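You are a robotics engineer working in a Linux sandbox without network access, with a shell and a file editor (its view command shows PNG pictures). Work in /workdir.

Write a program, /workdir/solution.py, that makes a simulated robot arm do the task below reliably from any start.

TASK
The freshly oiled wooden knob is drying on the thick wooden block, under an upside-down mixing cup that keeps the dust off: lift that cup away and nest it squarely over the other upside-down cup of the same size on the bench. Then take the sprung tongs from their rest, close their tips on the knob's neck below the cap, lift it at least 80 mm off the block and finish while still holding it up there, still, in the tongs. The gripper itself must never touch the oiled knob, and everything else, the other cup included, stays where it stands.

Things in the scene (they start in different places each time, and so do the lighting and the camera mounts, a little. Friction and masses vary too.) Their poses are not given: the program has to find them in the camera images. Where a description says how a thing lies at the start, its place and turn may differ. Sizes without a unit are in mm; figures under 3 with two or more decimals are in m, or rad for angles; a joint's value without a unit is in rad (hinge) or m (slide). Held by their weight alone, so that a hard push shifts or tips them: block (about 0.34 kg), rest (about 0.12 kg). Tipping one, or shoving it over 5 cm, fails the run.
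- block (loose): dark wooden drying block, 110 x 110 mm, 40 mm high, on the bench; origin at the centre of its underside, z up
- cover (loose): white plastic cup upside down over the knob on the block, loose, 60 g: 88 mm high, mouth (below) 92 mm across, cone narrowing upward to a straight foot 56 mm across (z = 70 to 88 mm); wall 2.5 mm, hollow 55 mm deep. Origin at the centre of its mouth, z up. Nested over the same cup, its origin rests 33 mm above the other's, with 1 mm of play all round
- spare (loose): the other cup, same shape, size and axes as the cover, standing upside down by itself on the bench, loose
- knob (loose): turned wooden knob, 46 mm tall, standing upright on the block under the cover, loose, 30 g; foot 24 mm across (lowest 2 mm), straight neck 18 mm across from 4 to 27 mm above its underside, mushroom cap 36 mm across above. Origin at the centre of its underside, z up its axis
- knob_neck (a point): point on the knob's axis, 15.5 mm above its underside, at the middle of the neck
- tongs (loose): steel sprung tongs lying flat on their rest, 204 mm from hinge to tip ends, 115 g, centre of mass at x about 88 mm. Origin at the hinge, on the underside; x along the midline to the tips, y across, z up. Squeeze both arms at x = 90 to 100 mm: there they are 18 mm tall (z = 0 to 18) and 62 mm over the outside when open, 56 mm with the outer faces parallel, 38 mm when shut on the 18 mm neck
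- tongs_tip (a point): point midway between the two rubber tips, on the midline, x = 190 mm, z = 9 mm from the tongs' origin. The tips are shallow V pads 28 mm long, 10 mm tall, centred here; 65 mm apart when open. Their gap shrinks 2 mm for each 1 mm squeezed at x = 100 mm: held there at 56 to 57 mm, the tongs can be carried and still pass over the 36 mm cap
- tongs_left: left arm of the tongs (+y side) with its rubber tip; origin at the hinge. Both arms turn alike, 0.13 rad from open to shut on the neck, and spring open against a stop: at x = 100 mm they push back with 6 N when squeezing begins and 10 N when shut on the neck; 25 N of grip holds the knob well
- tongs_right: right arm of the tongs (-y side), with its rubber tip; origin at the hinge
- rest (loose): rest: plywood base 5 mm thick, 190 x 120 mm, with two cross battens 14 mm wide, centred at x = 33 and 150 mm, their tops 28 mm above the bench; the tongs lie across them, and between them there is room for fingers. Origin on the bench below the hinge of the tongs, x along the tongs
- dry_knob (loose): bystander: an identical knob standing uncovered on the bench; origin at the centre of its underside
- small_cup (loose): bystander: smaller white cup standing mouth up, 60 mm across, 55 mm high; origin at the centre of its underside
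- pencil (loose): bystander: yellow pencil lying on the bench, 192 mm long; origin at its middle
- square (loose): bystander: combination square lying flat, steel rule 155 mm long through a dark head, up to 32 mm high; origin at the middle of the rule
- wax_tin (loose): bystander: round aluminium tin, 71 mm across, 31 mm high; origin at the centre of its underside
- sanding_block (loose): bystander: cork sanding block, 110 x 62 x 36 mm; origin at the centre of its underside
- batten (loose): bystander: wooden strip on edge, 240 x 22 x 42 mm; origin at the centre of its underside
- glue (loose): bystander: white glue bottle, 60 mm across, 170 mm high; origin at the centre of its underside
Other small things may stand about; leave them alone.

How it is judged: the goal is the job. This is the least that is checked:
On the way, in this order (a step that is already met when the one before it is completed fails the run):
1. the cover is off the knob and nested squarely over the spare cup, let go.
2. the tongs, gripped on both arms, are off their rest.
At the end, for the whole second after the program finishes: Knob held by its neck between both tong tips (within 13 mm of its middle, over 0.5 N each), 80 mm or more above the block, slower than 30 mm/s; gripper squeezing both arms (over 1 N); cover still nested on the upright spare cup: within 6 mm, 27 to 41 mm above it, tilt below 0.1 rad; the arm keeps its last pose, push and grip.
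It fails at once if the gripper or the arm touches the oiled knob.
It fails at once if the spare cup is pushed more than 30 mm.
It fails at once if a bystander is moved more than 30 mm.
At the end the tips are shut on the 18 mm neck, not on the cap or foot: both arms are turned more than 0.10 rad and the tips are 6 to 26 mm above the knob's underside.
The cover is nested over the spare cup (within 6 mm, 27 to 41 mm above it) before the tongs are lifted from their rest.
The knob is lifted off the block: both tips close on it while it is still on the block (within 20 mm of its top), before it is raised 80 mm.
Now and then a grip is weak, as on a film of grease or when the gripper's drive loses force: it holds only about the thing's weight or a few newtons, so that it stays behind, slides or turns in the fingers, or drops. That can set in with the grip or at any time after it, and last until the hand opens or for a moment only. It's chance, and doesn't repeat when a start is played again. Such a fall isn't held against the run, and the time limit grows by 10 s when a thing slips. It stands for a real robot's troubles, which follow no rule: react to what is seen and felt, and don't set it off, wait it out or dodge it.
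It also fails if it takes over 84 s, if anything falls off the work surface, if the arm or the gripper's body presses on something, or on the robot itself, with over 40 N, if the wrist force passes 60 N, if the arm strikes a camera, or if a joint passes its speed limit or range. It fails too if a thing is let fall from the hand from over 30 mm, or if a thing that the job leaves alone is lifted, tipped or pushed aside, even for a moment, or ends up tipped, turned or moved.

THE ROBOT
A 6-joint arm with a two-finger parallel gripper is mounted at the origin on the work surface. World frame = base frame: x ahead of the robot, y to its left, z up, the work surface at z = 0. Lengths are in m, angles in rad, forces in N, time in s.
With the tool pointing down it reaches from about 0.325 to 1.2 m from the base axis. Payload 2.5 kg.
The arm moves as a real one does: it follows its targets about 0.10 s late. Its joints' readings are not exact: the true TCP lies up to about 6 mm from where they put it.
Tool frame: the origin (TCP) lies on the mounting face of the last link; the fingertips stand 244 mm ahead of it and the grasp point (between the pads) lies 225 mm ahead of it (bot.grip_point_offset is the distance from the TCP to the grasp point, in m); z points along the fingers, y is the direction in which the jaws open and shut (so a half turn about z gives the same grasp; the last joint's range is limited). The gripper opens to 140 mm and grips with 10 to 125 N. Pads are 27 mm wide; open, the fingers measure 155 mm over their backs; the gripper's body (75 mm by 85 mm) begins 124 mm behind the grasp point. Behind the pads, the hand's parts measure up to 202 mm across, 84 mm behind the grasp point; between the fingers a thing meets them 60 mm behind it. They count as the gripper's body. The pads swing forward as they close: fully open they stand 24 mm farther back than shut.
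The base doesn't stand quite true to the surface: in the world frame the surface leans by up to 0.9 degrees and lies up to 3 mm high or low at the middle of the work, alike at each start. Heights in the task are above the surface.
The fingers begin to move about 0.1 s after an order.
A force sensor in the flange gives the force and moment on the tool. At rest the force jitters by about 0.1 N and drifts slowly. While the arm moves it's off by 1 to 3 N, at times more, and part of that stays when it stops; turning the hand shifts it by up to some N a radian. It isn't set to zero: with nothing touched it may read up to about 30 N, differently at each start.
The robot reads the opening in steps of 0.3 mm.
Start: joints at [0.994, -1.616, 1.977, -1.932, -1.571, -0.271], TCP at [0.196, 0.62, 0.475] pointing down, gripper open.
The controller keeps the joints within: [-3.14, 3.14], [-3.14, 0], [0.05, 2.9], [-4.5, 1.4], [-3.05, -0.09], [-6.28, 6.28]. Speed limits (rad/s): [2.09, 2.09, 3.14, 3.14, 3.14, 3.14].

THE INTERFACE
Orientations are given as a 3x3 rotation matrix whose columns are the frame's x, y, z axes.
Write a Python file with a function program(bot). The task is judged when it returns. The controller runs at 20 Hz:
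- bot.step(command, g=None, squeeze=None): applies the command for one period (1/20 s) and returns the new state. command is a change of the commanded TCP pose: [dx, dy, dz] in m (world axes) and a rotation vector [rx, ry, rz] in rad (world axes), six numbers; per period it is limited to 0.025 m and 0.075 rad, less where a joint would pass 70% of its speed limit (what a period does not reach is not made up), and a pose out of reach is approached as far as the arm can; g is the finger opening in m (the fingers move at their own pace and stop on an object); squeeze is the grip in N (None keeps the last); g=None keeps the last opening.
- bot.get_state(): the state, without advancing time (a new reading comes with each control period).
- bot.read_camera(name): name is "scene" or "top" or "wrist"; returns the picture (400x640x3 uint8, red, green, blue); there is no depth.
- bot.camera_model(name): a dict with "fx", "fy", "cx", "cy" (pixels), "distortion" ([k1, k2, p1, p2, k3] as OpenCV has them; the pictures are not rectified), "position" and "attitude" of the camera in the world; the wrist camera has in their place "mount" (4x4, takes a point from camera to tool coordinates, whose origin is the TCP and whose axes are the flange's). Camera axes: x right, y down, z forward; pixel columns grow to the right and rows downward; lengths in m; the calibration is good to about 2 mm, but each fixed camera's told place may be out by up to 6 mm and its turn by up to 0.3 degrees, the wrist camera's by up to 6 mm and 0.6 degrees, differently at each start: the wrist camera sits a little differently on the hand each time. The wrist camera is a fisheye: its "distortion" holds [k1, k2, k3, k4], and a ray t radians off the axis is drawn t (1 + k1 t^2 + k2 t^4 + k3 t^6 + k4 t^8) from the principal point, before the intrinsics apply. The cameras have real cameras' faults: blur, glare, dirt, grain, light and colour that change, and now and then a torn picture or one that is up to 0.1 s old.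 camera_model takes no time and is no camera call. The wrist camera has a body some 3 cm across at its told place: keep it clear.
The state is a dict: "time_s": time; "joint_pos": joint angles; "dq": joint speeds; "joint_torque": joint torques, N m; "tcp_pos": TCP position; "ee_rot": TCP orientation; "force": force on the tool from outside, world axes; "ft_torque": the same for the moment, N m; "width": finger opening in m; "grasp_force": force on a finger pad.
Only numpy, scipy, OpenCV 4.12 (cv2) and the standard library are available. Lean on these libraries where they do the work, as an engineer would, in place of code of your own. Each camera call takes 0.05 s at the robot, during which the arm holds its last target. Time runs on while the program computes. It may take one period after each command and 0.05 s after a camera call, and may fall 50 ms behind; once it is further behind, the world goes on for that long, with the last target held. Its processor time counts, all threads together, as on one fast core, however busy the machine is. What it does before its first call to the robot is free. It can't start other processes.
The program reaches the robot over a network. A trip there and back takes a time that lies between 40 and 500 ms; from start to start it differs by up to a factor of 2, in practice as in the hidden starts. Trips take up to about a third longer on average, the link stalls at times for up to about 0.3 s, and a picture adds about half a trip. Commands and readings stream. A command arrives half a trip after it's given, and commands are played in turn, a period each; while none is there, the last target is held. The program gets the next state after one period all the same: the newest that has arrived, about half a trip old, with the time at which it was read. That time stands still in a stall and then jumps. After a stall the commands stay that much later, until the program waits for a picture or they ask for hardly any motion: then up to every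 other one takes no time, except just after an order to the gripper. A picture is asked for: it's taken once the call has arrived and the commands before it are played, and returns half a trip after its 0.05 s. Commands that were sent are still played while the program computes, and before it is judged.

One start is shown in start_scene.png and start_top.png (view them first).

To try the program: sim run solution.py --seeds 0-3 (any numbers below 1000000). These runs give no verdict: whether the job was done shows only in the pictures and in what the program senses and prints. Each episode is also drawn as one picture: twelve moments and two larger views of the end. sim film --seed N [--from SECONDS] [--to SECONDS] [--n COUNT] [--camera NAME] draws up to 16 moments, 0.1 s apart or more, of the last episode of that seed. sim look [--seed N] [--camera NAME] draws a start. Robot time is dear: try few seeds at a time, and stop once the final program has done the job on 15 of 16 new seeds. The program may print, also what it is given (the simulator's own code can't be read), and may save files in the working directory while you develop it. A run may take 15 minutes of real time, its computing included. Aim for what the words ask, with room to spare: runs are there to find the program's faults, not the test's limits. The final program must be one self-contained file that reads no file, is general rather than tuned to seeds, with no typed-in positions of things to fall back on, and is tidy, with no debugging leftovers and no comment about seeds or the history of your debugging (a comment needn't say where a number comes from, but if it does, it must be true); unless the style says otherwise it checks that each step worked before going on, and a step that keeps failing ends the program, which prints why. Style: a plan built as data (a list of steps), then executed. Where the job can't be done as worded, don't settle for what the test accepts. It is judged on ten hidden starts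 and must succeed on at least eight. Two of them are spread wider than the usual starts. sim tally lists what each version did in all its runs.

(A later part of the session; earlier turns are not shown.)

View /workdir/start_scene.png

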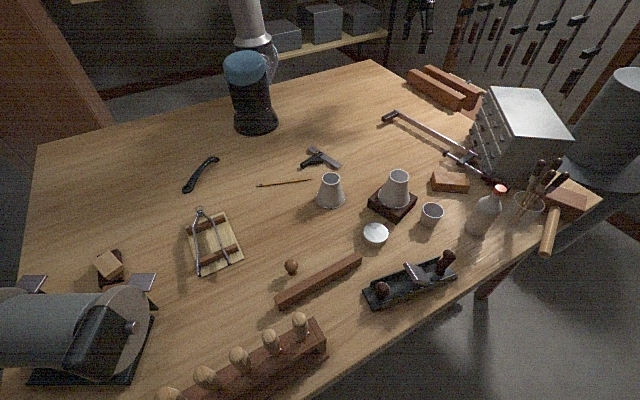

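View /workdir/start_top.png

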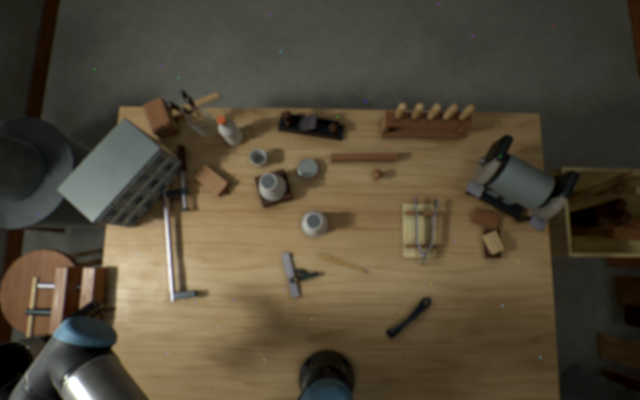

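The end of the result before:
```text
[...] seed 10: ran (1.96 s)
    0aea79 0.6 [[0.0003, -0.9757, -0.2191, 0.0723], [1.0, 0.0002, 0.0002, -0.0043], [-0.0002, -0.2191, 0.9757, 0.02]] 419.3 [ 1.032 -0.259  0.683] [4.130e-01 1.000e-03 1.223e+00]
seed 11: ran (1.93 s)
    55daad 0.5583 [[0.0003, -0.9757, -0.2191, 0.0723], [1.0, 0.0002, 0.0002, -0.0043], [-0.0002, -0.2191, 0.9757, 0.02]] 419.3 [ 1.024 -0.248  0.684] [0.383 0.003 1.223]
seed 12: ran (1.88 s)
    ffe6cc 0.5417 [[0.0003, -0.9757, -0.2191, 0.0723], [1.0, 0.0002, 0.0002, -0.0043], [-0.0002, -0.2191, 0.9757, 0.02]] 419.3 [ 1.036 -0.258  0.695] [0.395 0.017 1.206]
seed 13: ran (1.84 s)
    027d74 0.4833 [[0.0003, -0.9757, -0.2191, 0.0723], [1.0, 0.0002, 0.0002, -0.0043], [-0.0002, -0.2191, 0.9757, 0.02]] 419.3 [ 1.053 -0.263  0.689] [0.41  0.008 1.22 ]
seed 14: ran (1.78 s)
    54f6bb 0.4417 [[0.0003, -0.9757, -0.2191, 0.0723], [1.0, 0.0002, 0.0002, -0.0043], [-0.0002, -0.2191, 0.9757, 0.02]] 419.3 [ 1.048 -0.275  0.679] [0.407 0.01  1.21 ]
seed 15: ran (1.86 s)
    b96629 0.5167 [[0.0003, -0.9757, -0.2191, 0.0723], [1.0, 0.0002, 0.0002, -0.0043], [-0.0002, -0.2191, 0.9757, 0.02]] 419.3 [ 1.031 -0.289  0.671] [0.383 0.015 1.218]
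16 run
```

```bash
cd /workdir; i=0; for k in $(grep -v seed d/s.txt | grep '\[\[' | awk '{print $1}'); do mv d/s_$k.pkl d/s$i.pkl; i=$((i+1)); done
python3 -c "
import cv2,numpy as np,pickle
D=[pickle.load(open(f'd/s{i}.pkl','rb')) for i in range(16)]
def mont(I,c): return np.vstack([np.hstack(I[i:i+c]) for i in range(0,len(I),c)])
cv2.imwrite('m.png',mont([d['shots'][0][1][100:340,130:530,::-1] for d in D],4))
cv2.imwrite('m2.png',mont([cv2.resize(d['shots'][1][1][100:330,160:500,::-1],None,fx=1.3,fy=1.3) for d in D],4))
cv2.imwrite('m3.png',mont([d['shots'][2][1][190:340,100:540,::-1] for d in D],4))
"
```

View /workdir/m.png

View /workdir/m2.png

View /workdir/m3.png

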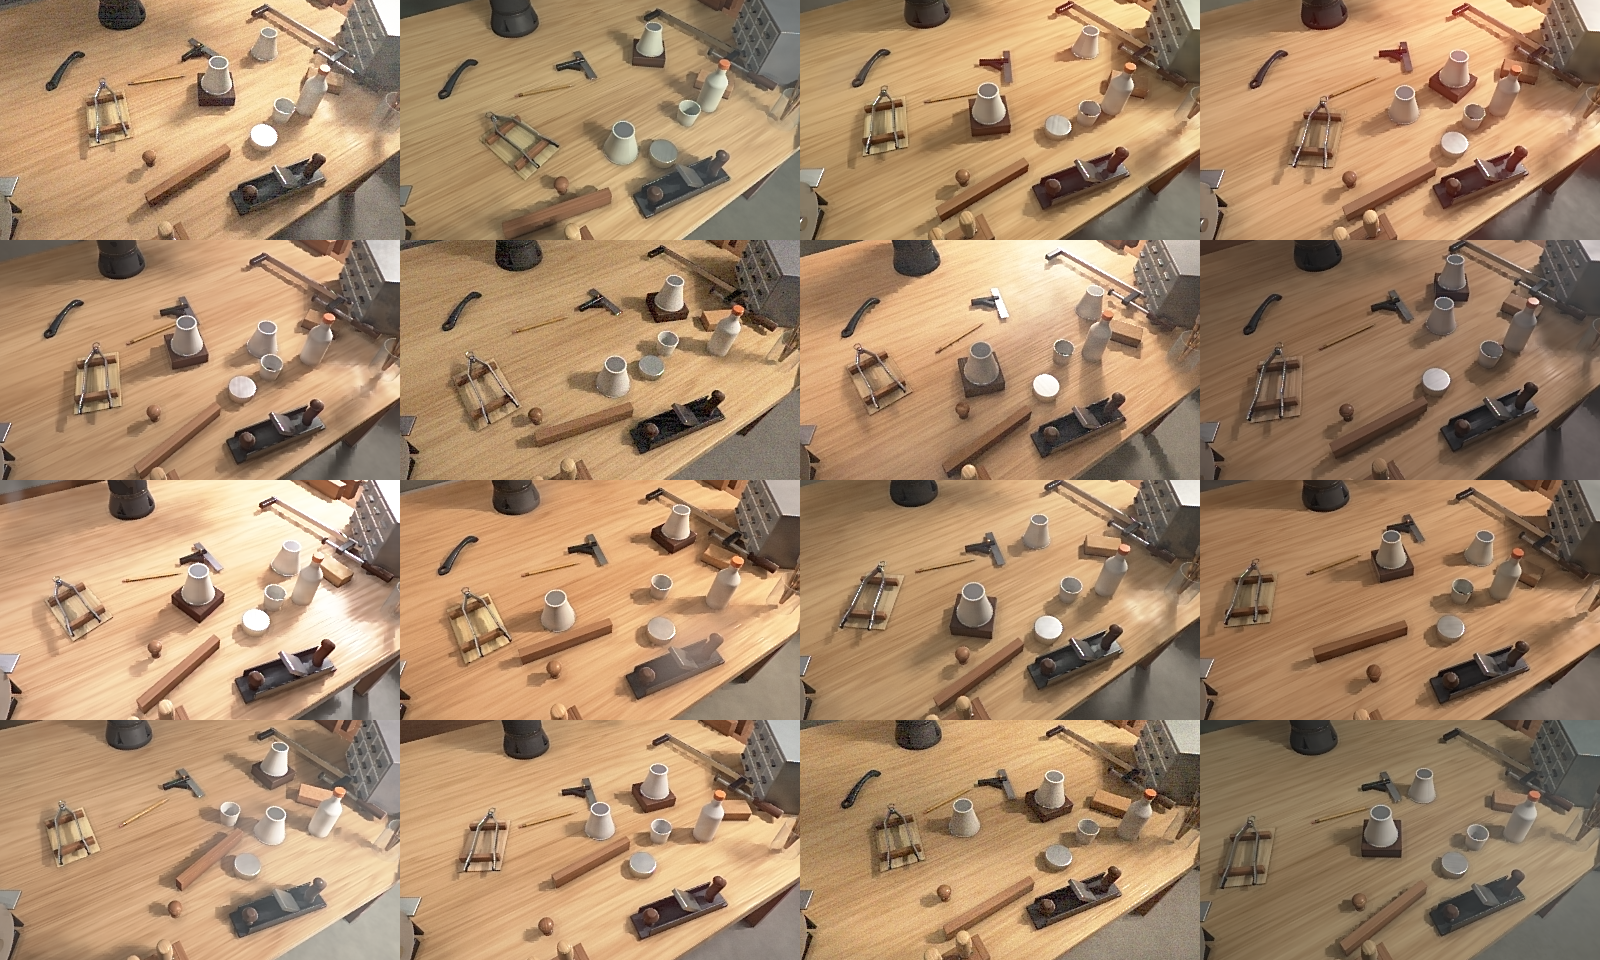

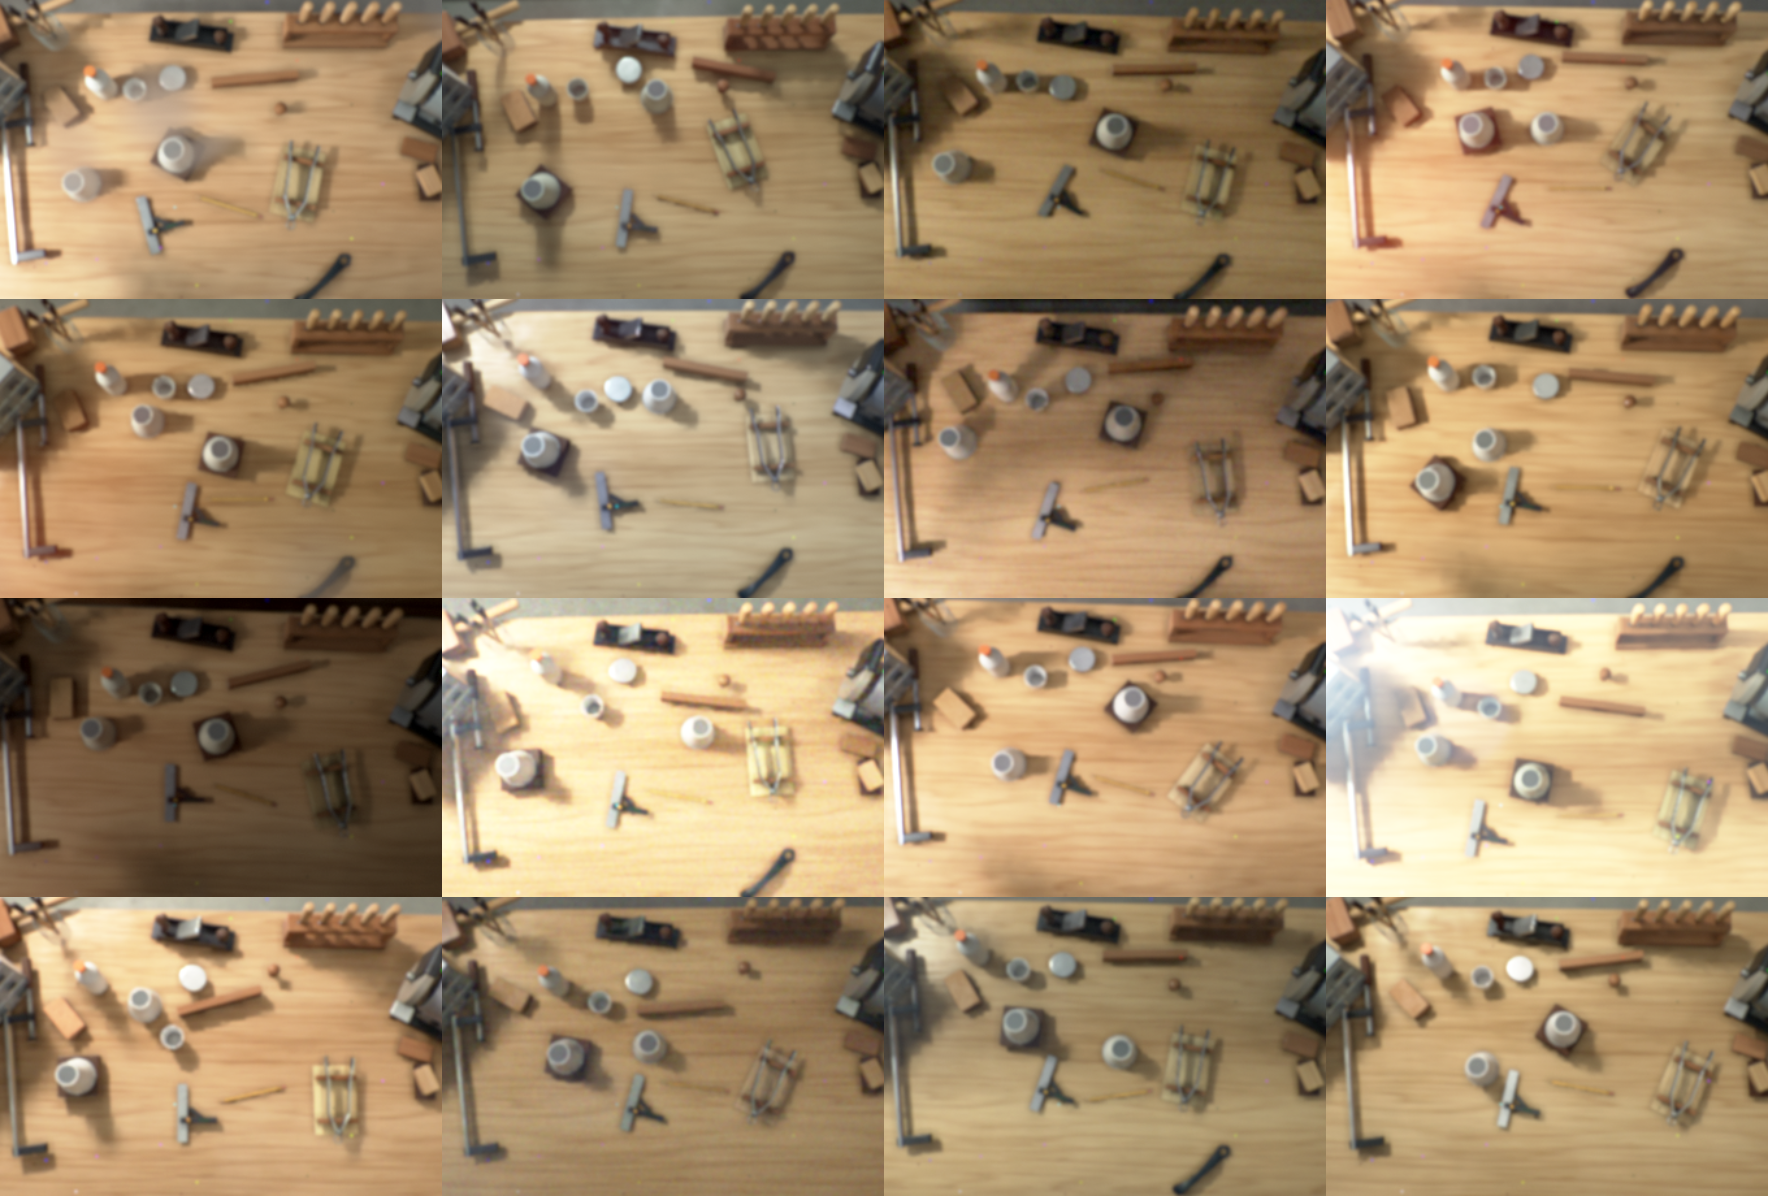

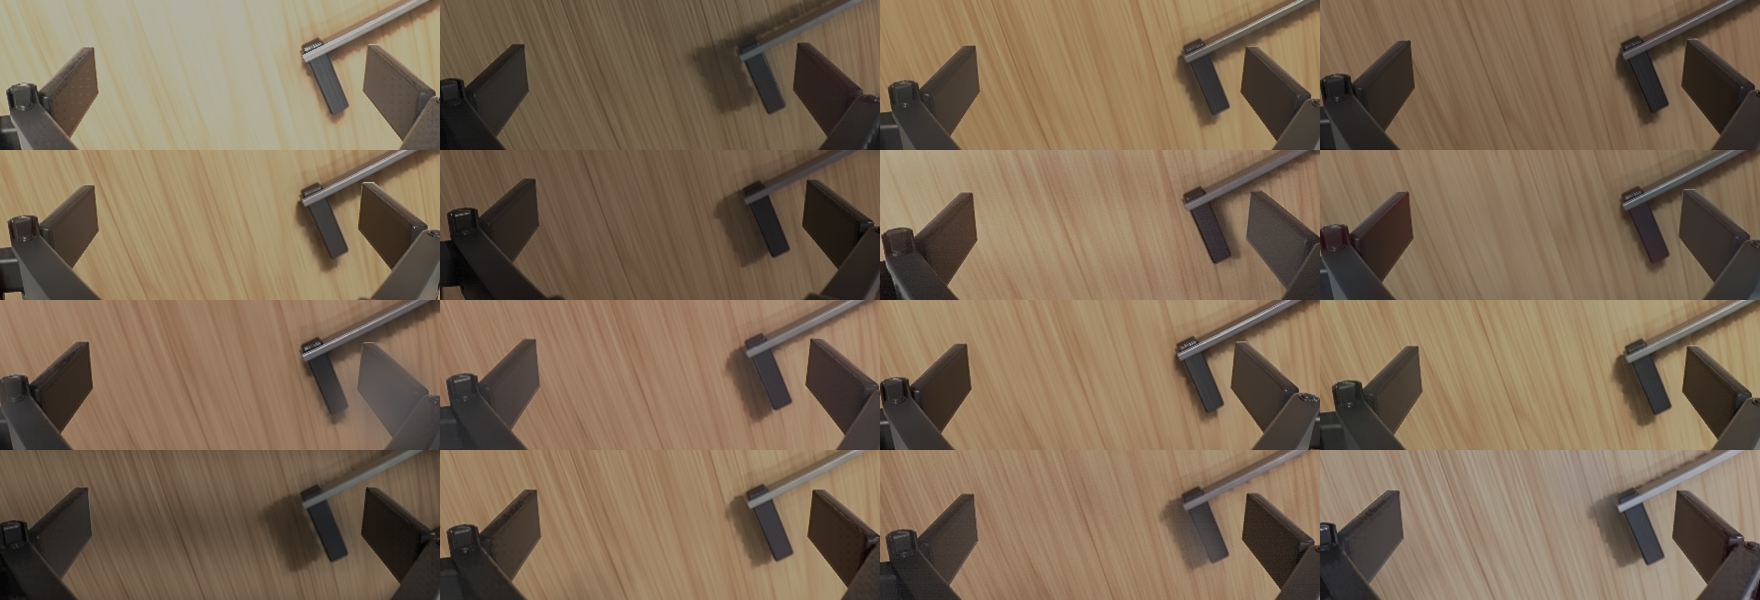

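```bash
cd /workdir; cat > geo.py <<'E'
import numpy as np, cv2, pickle
from scipy.spatial.transform import Rotation as Ro
class Cam:
    def __init__(s,m,R,p):
        s.f=np.array([m['fx'],m['fy']]); s.c=np.array([m['cx'],m['cy']]); s.k=np.array(m['distortion']); s.fish='mount' in m; s.R=R; s.p=p
    def project(s,P):
        q=(np.asarray(P)-s.p)@s.R; r=np.hypot(q[...,0],q[...,1])+1e-12
        t=np.arctan2(r,q[...,2]) if s.fish else r/q[...,2]
        return s.c+s.f*q[...,:2]*(t*(1+s.k[0]*t*t)/r)[...,None]
    def ray(s,uv):
        d=(np.asarray(uv,float)-s.c)/s.f; r=np.linalg.norm(d,axis=-1); t=r.copy()
        for i in range(8): t=r/(1+s.k[0]*t*t)
        if s.fish: t=np.tan(t)
        return np.concatenate([d*(t/r)[...,None],np.ones_like(r)[...,None]],-1)@s.R.T
    def hit(s,uv,z):
        d=s.ray(uv); return s.p+d*((z-s.p[2])/d[...,2])[...,None]
def cam(M,n,st=None,mount=None):
    m=M[n]
    if n!='wrist': return Cam(m,m['attitude'],m['position'])
    T=m['mount'] if mount is None else mount
    if st is None: return Cam(m,T[:3,:3],T[:3,3])
    return Cam(m,st['ee_rot']@T[:3,:3],st['tcp_pos']+st['ee_rot']@T[:3,3])
def mont(I,c):
    I=list(I)
    while len(I)%c: I.append(I[0]*0)
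    return np.vstack([np.hstack(I[i:i+c]) for i in range(0,len(I),c)])
E
python3 -c "
from geo import *
D=pickle.load(open('d/probe.pkl','rb'))
n,im,st=D['shots'][6]
a=cv2.resize(im[30:360,140:400,::-1],None,fx=3.5,fy=3.5,interpolation=cv2.INTER_CUBIC)
n,im,st=D['shots'][3]
b=cv2.resize(im[170:335,140:310,::-1],None,fx=3.5,fy=3.5,interpolation=cv2.INTER_CUBIC)
c=cv2.resize(im[0:165,400:570,::-1],None,fx=3.5,fy=3.5,interpolation=cv2.INTER_CUBIC)
cv2.imwrite('m.png',cv2.convertScaleAbs(np.hstack([a,np.vstack([b,c])[:1155]]),alpha=1.5))
D=[pickle.load(open(f'd/s{i}.pkl','rb')) for i in (4,13)]
cv2.imwrite('m2.png',mont([cv2.resize(d['shots'][2][1][205:345,x:x+140,::-1],None,fx=5,fy=5,interpolation=cv2.INTER_CUBIC) for d in D for x in (90,420)],2))
c=cam(D[0]['M'],'wrist')
print(c.project([[.0135,y,.22] for y in (-.07,.07)]),c.project([[-.0135,y,.22] for y in (-.07,.07)]))
"
```

View /workdir/m.png

View /workdir/m2.png

```text
[[191.38509283 225.77565778]
 [462.78555359 225.61507139]] [[195.88631086 274.31075713]
 [457.80699113 273.77478068]]
```

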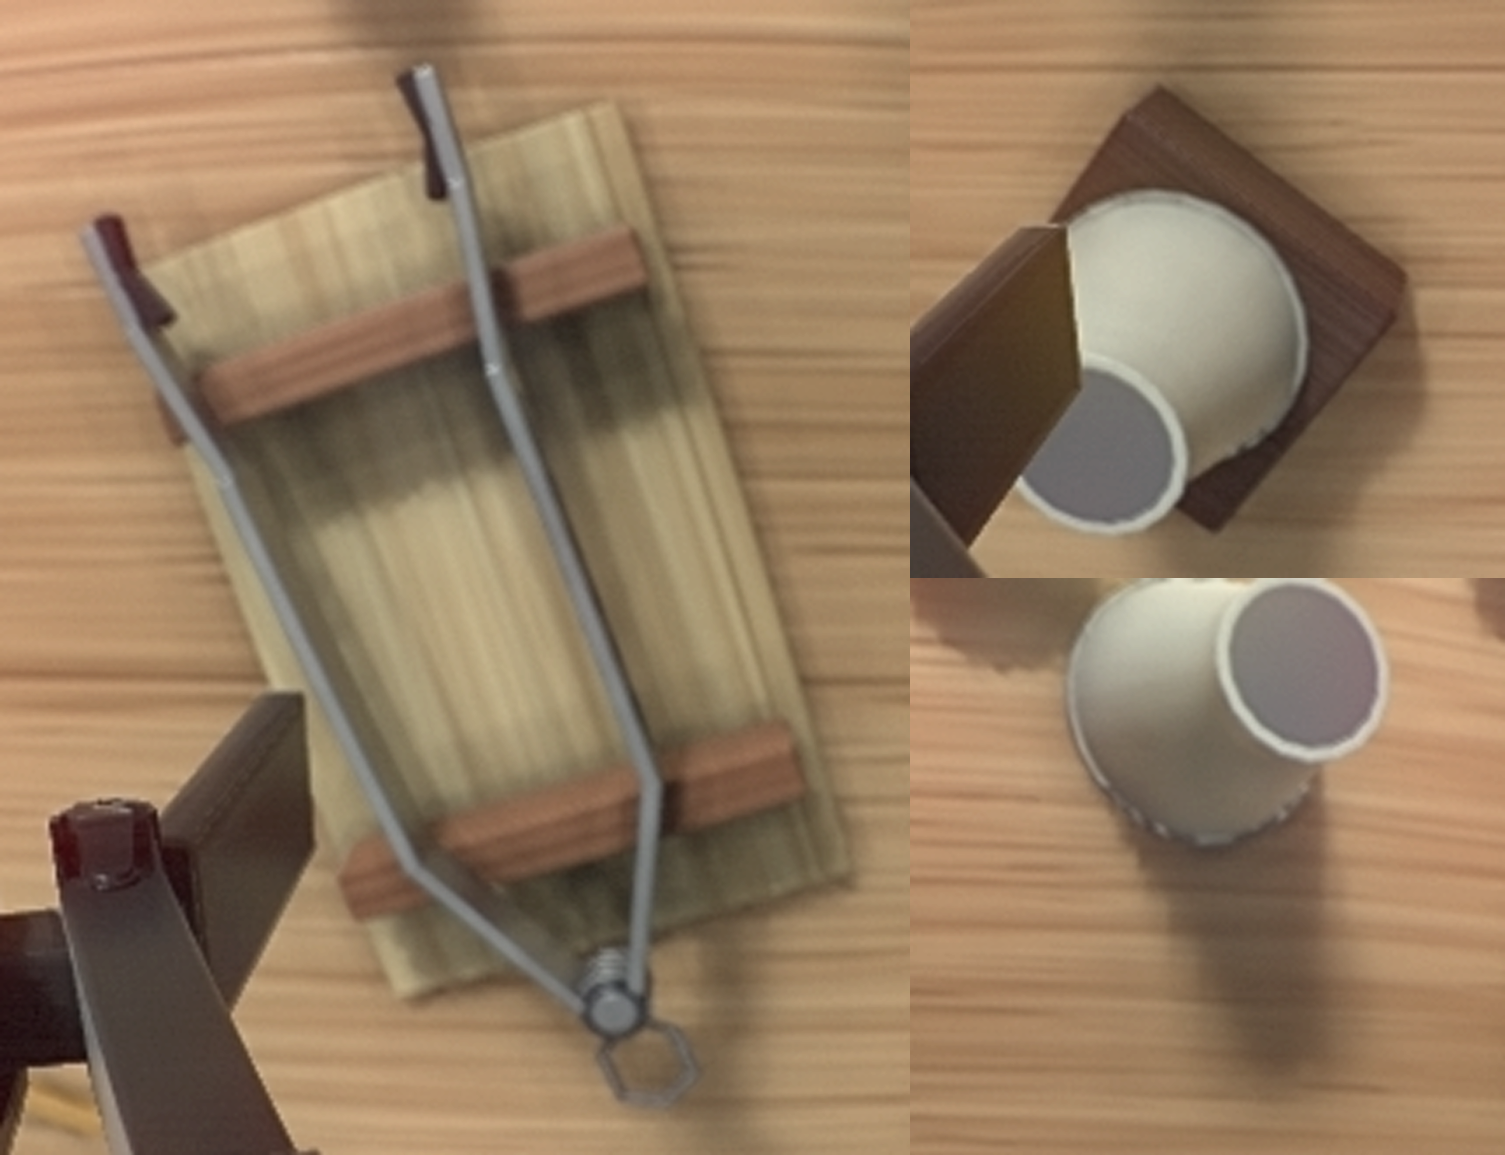

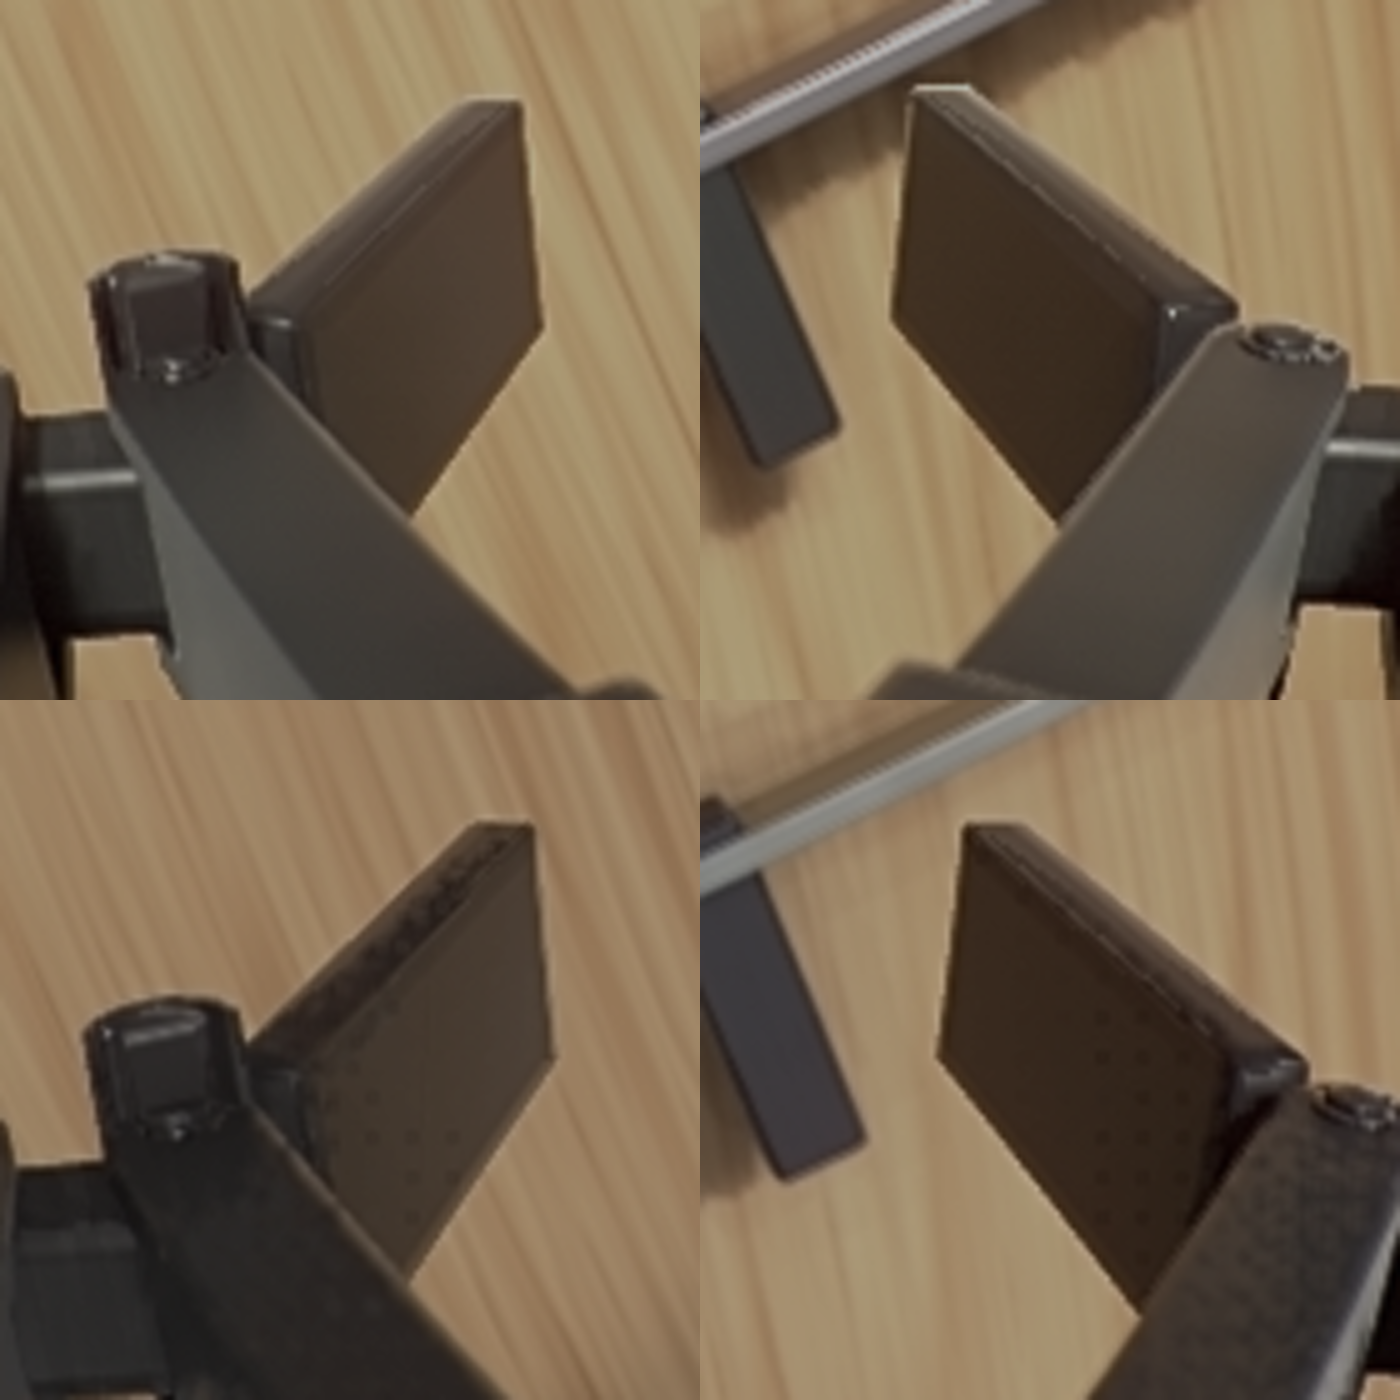

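```bash
cd /workdir; cat > t1.py <<'E'
from geo import *
from scipy.optimize import least_squares
from scipy.ndimage import map_coordinates
np.set_printoptions(precision=2,suppress=True,linewidth=150)
def back(w): return .1*(np.cos(.05)-np.sqrt(1-(w/.2-.05)**2))
def seg(a,b,n):
    a,b=np.array(a,float),np.array(b,float); u=((np.arange(n)+.5)/n*.8+.1)[:,None]; P=a+u*(b-a); return P,P+1e-3*(b-a)
def pads(w,hw=.0135,th=.0075):
    z=.244-back(w); S=[]
    for s in (-1,1):
        y=s*w/2; yo=y+s*th
        c=[(hw,yo,z-.04),(hw,yo,z),(hw,y,z),(-hw,y,z),(-hw,y,z-.04)]
        if s>0: 
            S+=[seg(c[i+1],c[i],n) for i,n in enumerate((12,4,16,12))]
        else: S+=[seg(c[i],c[i+1],n) for i,n in enumerate((12,4,16,12))]
    return np.vstack([s[0] for s in S]),np.vstack([s[1] for s in S])
def calib(M,im,w,show=None,**k):
    F=cv2.GaussianBlur(np.log(im[...,0]+8.),(0,0),.8)
    P,Q=pads(w,**k); T0=M['wrist']['mount']
    def mount(x):
        T=T0.copy(); T[:3,3]+=x[:3]*1e-3; T[:3,:3]=Ro.from_rotvec(x[3:]*1e-3).as_matrix()@T0[:3,:3]; return T
    def pr(x):
        c=cam(M,'wrist',None,mount(x)); a=c.project(P); t=c.project(Q)-a; t/=np.linalg.norm(t,axis=1)[:,None]; return a,np.c_[t[:,1],-t[:,0]]
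    sm=lambda u: map_coordinates(F,[u[...,1],u[...,0]],order=1)
    best=None
    for dz in (-5,0,5):
        a,n=pr(np.array([0,0,dz,0,0,0.])); g=np.stack(np.meshgrid(np.arange(-22,23),np.arange(-22,23)),-1).reshape(-1,1,2)
        sc=np.clip(sm(a+g+1.5*n)-sm(a+g-1.5*n),-.2,.2).mean(1); i=sc.argmax()
        if best is None or sc[i]>best[0]: best=sc[i],dz,g[i,0]
    x=np.array([best[2][1]*.49,-best[2][0]*.5,best[1],0,0,0.])
    for reach in (5,3,2):
        a,n=pr(x); o=np.arange(-reach,reach+.01,.1); u=a[:,None]+o[:,None]*n[:,None]
        r=sm(u+.7*n[:,None])-sm(u-.7*n[:,None]); tg=a+o[r.argmax(1)][:,None]*n
        f=lambda x: np.r_[((pr(x)[0]-tg)*n).sum(1),x[:3]/4*.5,x[3:]/5*.5]
        res=least_squares(f,x,loss='cauchy',f_scale=.6); x=res.x
    e=res.fun[:-6]
    return x,mount(x),best[0],e
if __name__=='__main__':
  X=[];E=[]
  for i in range(16):
    D=pickle.load(open(f'd/s{i}.pkl','rb')); x,T,sc,e=calib(D['M'],D['shots'][2][1],.14); print(i,x,round(sc,2),np.median(abs(e)).round(2)); X.append(x);E.append(e)
  print(np.mean(X,0),np.std(X,0)); print(np.median(E,0))
  D=pickle.load(open('d/probe.pkl','rb'))
  for j in (2,3,4,6):
    n,im,st=D['shots'][j]; x,T,sc,e=calib(D['M'],im,st['width']); print(st['width'],x,sc,np.median(abs(e)))
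E
python3 t1.py
```

```text
0 [ 5.31 -1.42  3.73 -0.24 -1.07  4.23] 0.15 0.43
1 [ 3.17  6.66  2.87 10.95  0.8   5.35] 0.2 0.36
2 [ 6.9  -2.1   1.04  0.36 -5.92 -5.81] 0.19 0.3
3 [ 2.01 -0.93  4.66 -3.28 -2.82  1.8 ] 0.2 0.36
4 [  2.42  -0.86  -1.98  -2.6  -10.64   3.6 ] 0.17 0.56
5 [  0.44  -2.19   0.88   0.18 -18.59  -4.22] 0.2 0.46
6 [ 2.72 -2.08  6.72 -1.19 -4.5   5.94] 0.19 0.3
7 [ 3.55  0.73  3.98 -1.93 -7.73  3.59] 0.19 0.29
8 [ 3.42  0.08  2.93 -2.84 -1.81 -6.43] 0.18 0.31
9 [  5.46  -3.34   5.29  -1.49 -24.08  -0.6 ] 0.2 0.35
10 [  6.08   1.33  -0.83 -10.75  -6.7    1.18] 0.2 0.27
11 [  8.79  -2.89   0.9    1.29 -14.39  -3.43] 0.19 0.38
12 [  3.17   0.17   7.3   -1.26 -19.55  -1.09] 0.2 0.35
13 [  1.1   -8.22   5.1  -18.39  -1.84  -4.29] 0.2 0.39
14 [  8.05  -2.04   4.53  -3.01 -22.73   0.87] 0.19 0.4
15 [ 1.55  4.47  6.04 -3.95 -2.53 -0.01] 0.19 0.43
[ 4.01 -0.79  3.32 -2.38 -9.01  0.04] [2.41 3.21 2.6  5.83 8.02 3.85]
[ 0.12  0.19  0.29  0.34  0.35  0.43  0.46  0.56  0.64  0.74  0.8   0.79 -0.38 -0.56 -0.63 -0.55  0.04  0.08 -0.03  0.09  0.09  0.03  0.07  0.
  0.09  0.1   0.08  0.14  0.08  0.12  0.12  0.12  1.92  1.93  1.97  1.95  1.97  1.97  1.97  1.96  1.96  1.95  1.95  1.96  0.89  0.87  0.72  0.75
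  0.68  0.4   0.28  0.27  0.21  0.24  0.15  0.06 -0.22 -0.29 -0.46 -0.08  0.09  0.14  0.11  0.07  0.16 -0.    0.07  0.01  0.07  0.09  0.04 -0.01
 -0.02 -0.    0.07  0.1   1.92  1.93  1.94  1.94  1.95  1.95  1.94  1.95  1.95  1.96  1.96  1.96]
0.140008 [3.1  6.36 2.82 9.73 1.19 4.9 ] 0.1994182860222926 0.39638321480070005
0.140008 [ 4.88  3.5   2.6  -2.59 -4.83  5.28] 0.18153283903292716 0.31513315375520556
0.069856 [  5.97   2.7    3.86  -5.72 -10.75   4.36] 0.18838087536217332 0.3504027506412382
0.100048 [  6.55   2.07   4.02  -7.52 -12.66   0.58] 0.19443113338672893 0.3228971714293869
```

```bash
cd /workdir; cat > t2.py <<'E'
from t1 import *
Ds=[pickle.load(open(f'd/s{i}.pkl','rb')) for i in range(16)]
for hw,th in ((.0125,.007),(.012,.007),(.0115,.007),(.011,.007),(.012,.006),(.0115,.006)):
  X=[];E=[]
  for D in Ds:
    x,T,sc,e=calib(D['M'],D['shots'][2][1],.14,hw=hw,th=th); X.append(x);E.append(e)
  m=np.median(E,0)
  print(hw,th,np.mean(X,0),np.std(X,0),np.median(np.abs(E)).round(3),m[[1,10,13,17,30,33,42]],m[44:][[1,10,13,17,30,33,42]])
E
python3 t2.py
```

```text
0.0125 0.007 [ 1.9  -0.56  2.82 -1.43 -2.87  0.31] [2.29 2.37 2.65 2.89 2.72 3.65] 0.192 [-0.11  0.2  -0.75  0.11  0.11 -0.26 -0.15] [ 0.1  -0.24 -0.45  0.15  0.05 -0.19 -0.3 ]
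0.012 0.007 [ 1.69 -0.98  2.91 -3.19 -4.02 -0.01] [2.19 2.36 2.59 4.46 3.58 4.83] 0.228 [-0.21  0.13 -0.69  0.1   0.1  -1.35 -1.31] [ 0.04 -0.29 -0.5   0.12  0.07 -1.52 -1.56]
0.0115 0.007 [ 1.16 -0.73  2.87 -2.42 -3.31  0.91] [2.3  2.34 2.6  3.03 4.27 3.21] 0.232 [-0.13  0.14 -0.64  0.05  0.11 -1.97 -1.98] [ 0.08 -0.31 -0.44  0.01  0.06 -1.93 -1.96]
0.011 0.007 [ 0.93 -0.61  2.83 -1.97 -2.73  1.17] [2.26 2.34 2.59 2.58 5.31 6.23] 0.247 [-0.19  0.11 -0.71  0.05  0.17 -1.96 -1.95] [-0.   -0.21 -0.47  0.18  0.02 -1.91 -1.94]
0.012 0.006 [-0.76 -1.01  2.35 -3.23  5.99 -0.57] [2.3  2.68 2.69 7.28 5.06 4.41] 0.226 [-0.23 -0.28  0.09 -0.   -0.1  -1.99 -1.95] [-0.28 -0.18  0.13 -0.07 -0.03 -1.94 -1.95]
0.0115 0.006 [-0.95 -1.29  2.43 -4.15  5.22 -1.58] [ 2.63  3.34  2.67 11.54  5.55  5.48] 0.245 [-0.25 -0.33  0.08  0.01 -0.03 -1.98 -1.95] [-0.33 -0.32  0.16 -0.12  0.07 -1.93 -1.96]
```

```bash
cd /workdir; python3 -c "
from geo import *
D=pickle.load(open('d/probe.pkl','rb'))
n,im,st=D['shots'][6]; c=cam(D['M'],'wrist',st)
print(c.hit([[315,318],[215,72]],.046))
n,im,st=D['shots'][4]; c=cam(D['M'],'wrist',st)
print(c.hit([[482,12]],.04))
"
cat > probe3.py <<'E'
import numpy as np, cv2, pickle, time
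from scipy.spatial.transform import Rotation as Ro
np.set_printoptions(precision=4,suppress=True)
def program(bot):
    s=bot.get_state()
    M={n:bot.camera_model(n) for n in ('scene','top','wrist')}
    D=dict(M=M,shots=[],log=[])
    def shot(n='wrist'):
        im=bot.read_camera(n); s=bot.get_state(); D['shots'].append((n,im,s))
    shot()
    p=np.array(s['tcp_pos']);R=np.array(s['ee_rot'])
    def move(p1,R1,T,g=None):
        nonlocal p,R
        p1=np.array(p1)
        n=int(T*20); rv=Ro.from_matrix(R1@R.T).as_rotvec(); u=np.linspace(0,1,n+1); u=u*u*(3-2*u)
        for d in np.diff(u):
            s=bot.step(np.r_[(p1-p)*d,rv*d],g)
        for i in range(7): s=bot.step(np.zeros(6))
        p=p1;R=R1
    def down(a,tx=0,ty=0): return Ro.from_euler('xyz',[tx,ty,a]).as_matrix()@np.diag([1,-1,-1.])
    c=np.array([.62,-.21,.04])
    def aim(c,a,tx,ty,d,T,g=None):
        R1=down(a,tx,ty); move(c-R1@np.array([.045,0,d]),R1,T,g); shot()
    aim(c,.3,0,0,.42,4)
    aim(c,.3,0,0,.33,1)
    aim(c,.3,.5,0,.35,1.5)
    aim(c,.3,-.5,0,.35,2)
    aim(c,.3,0,-.4,.35,1.5,.1)
    aim(c,1.6,0,0,.35,2,.07)
    aim(c,-1.2,0,0,.35,3.5,.056)
    aim(c,0,0,0,.35,2,.04)
    k=np.array([.79,-.165,.04])
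    aim(k,0,0,0,.3,1.5,.14)
    aim(k,0,0,-.6,.3,1.5)
    move([.42,0,.33],down(0),2,0.0); shot()
    move([.42,0,.256],down(0),1); shot()
    f0=bot.get_state()['force'][2]
    for i in range(120):
        s=bot.step([0,0,-.00015,0,0,0])
        if s['force'][2]-f0>1: print(s['tcp_pos'],s['force'][2]-f0)
        if s['force'][2]-f0>4: break
    for i in range(10): bot.step([0,0,.002,0,0,0])
    pickle.dump(D,open('d/probe3.pkl','wb'))
E
sim run probe3.py --seeds 1
python3 -c "
from geo import *
D=pickle.load(open('d/probe3.pkl','rb'))
cv2.imwrite('m.png',mont([s[1][...,::-1] for s in D['shots'][1:]],3))"
```

View /workdir/m.png

```text
[[ 0.46012441 -0.24227959  0.046     ]
 [ 0.64889034 -0.17173502  0.046     ]]
[[ 0.73541638 -0.17485849  0.04      ]]
seed 1: ran (33.23 s)
  peaks (forces smoothed over 0.04 s; joint_speed as a share of its limit): {'wrist_N': 11.95, 'joint_speed': 0.4}
  printed:
    [ 0.42   -0.      0.2545] 2.9703348210421634
    [ 0.4201 -0.      0.2545] 5.681611461895368
seed 1 drawn, picture: /workdir/pics/film_18_1.png
1 run
```

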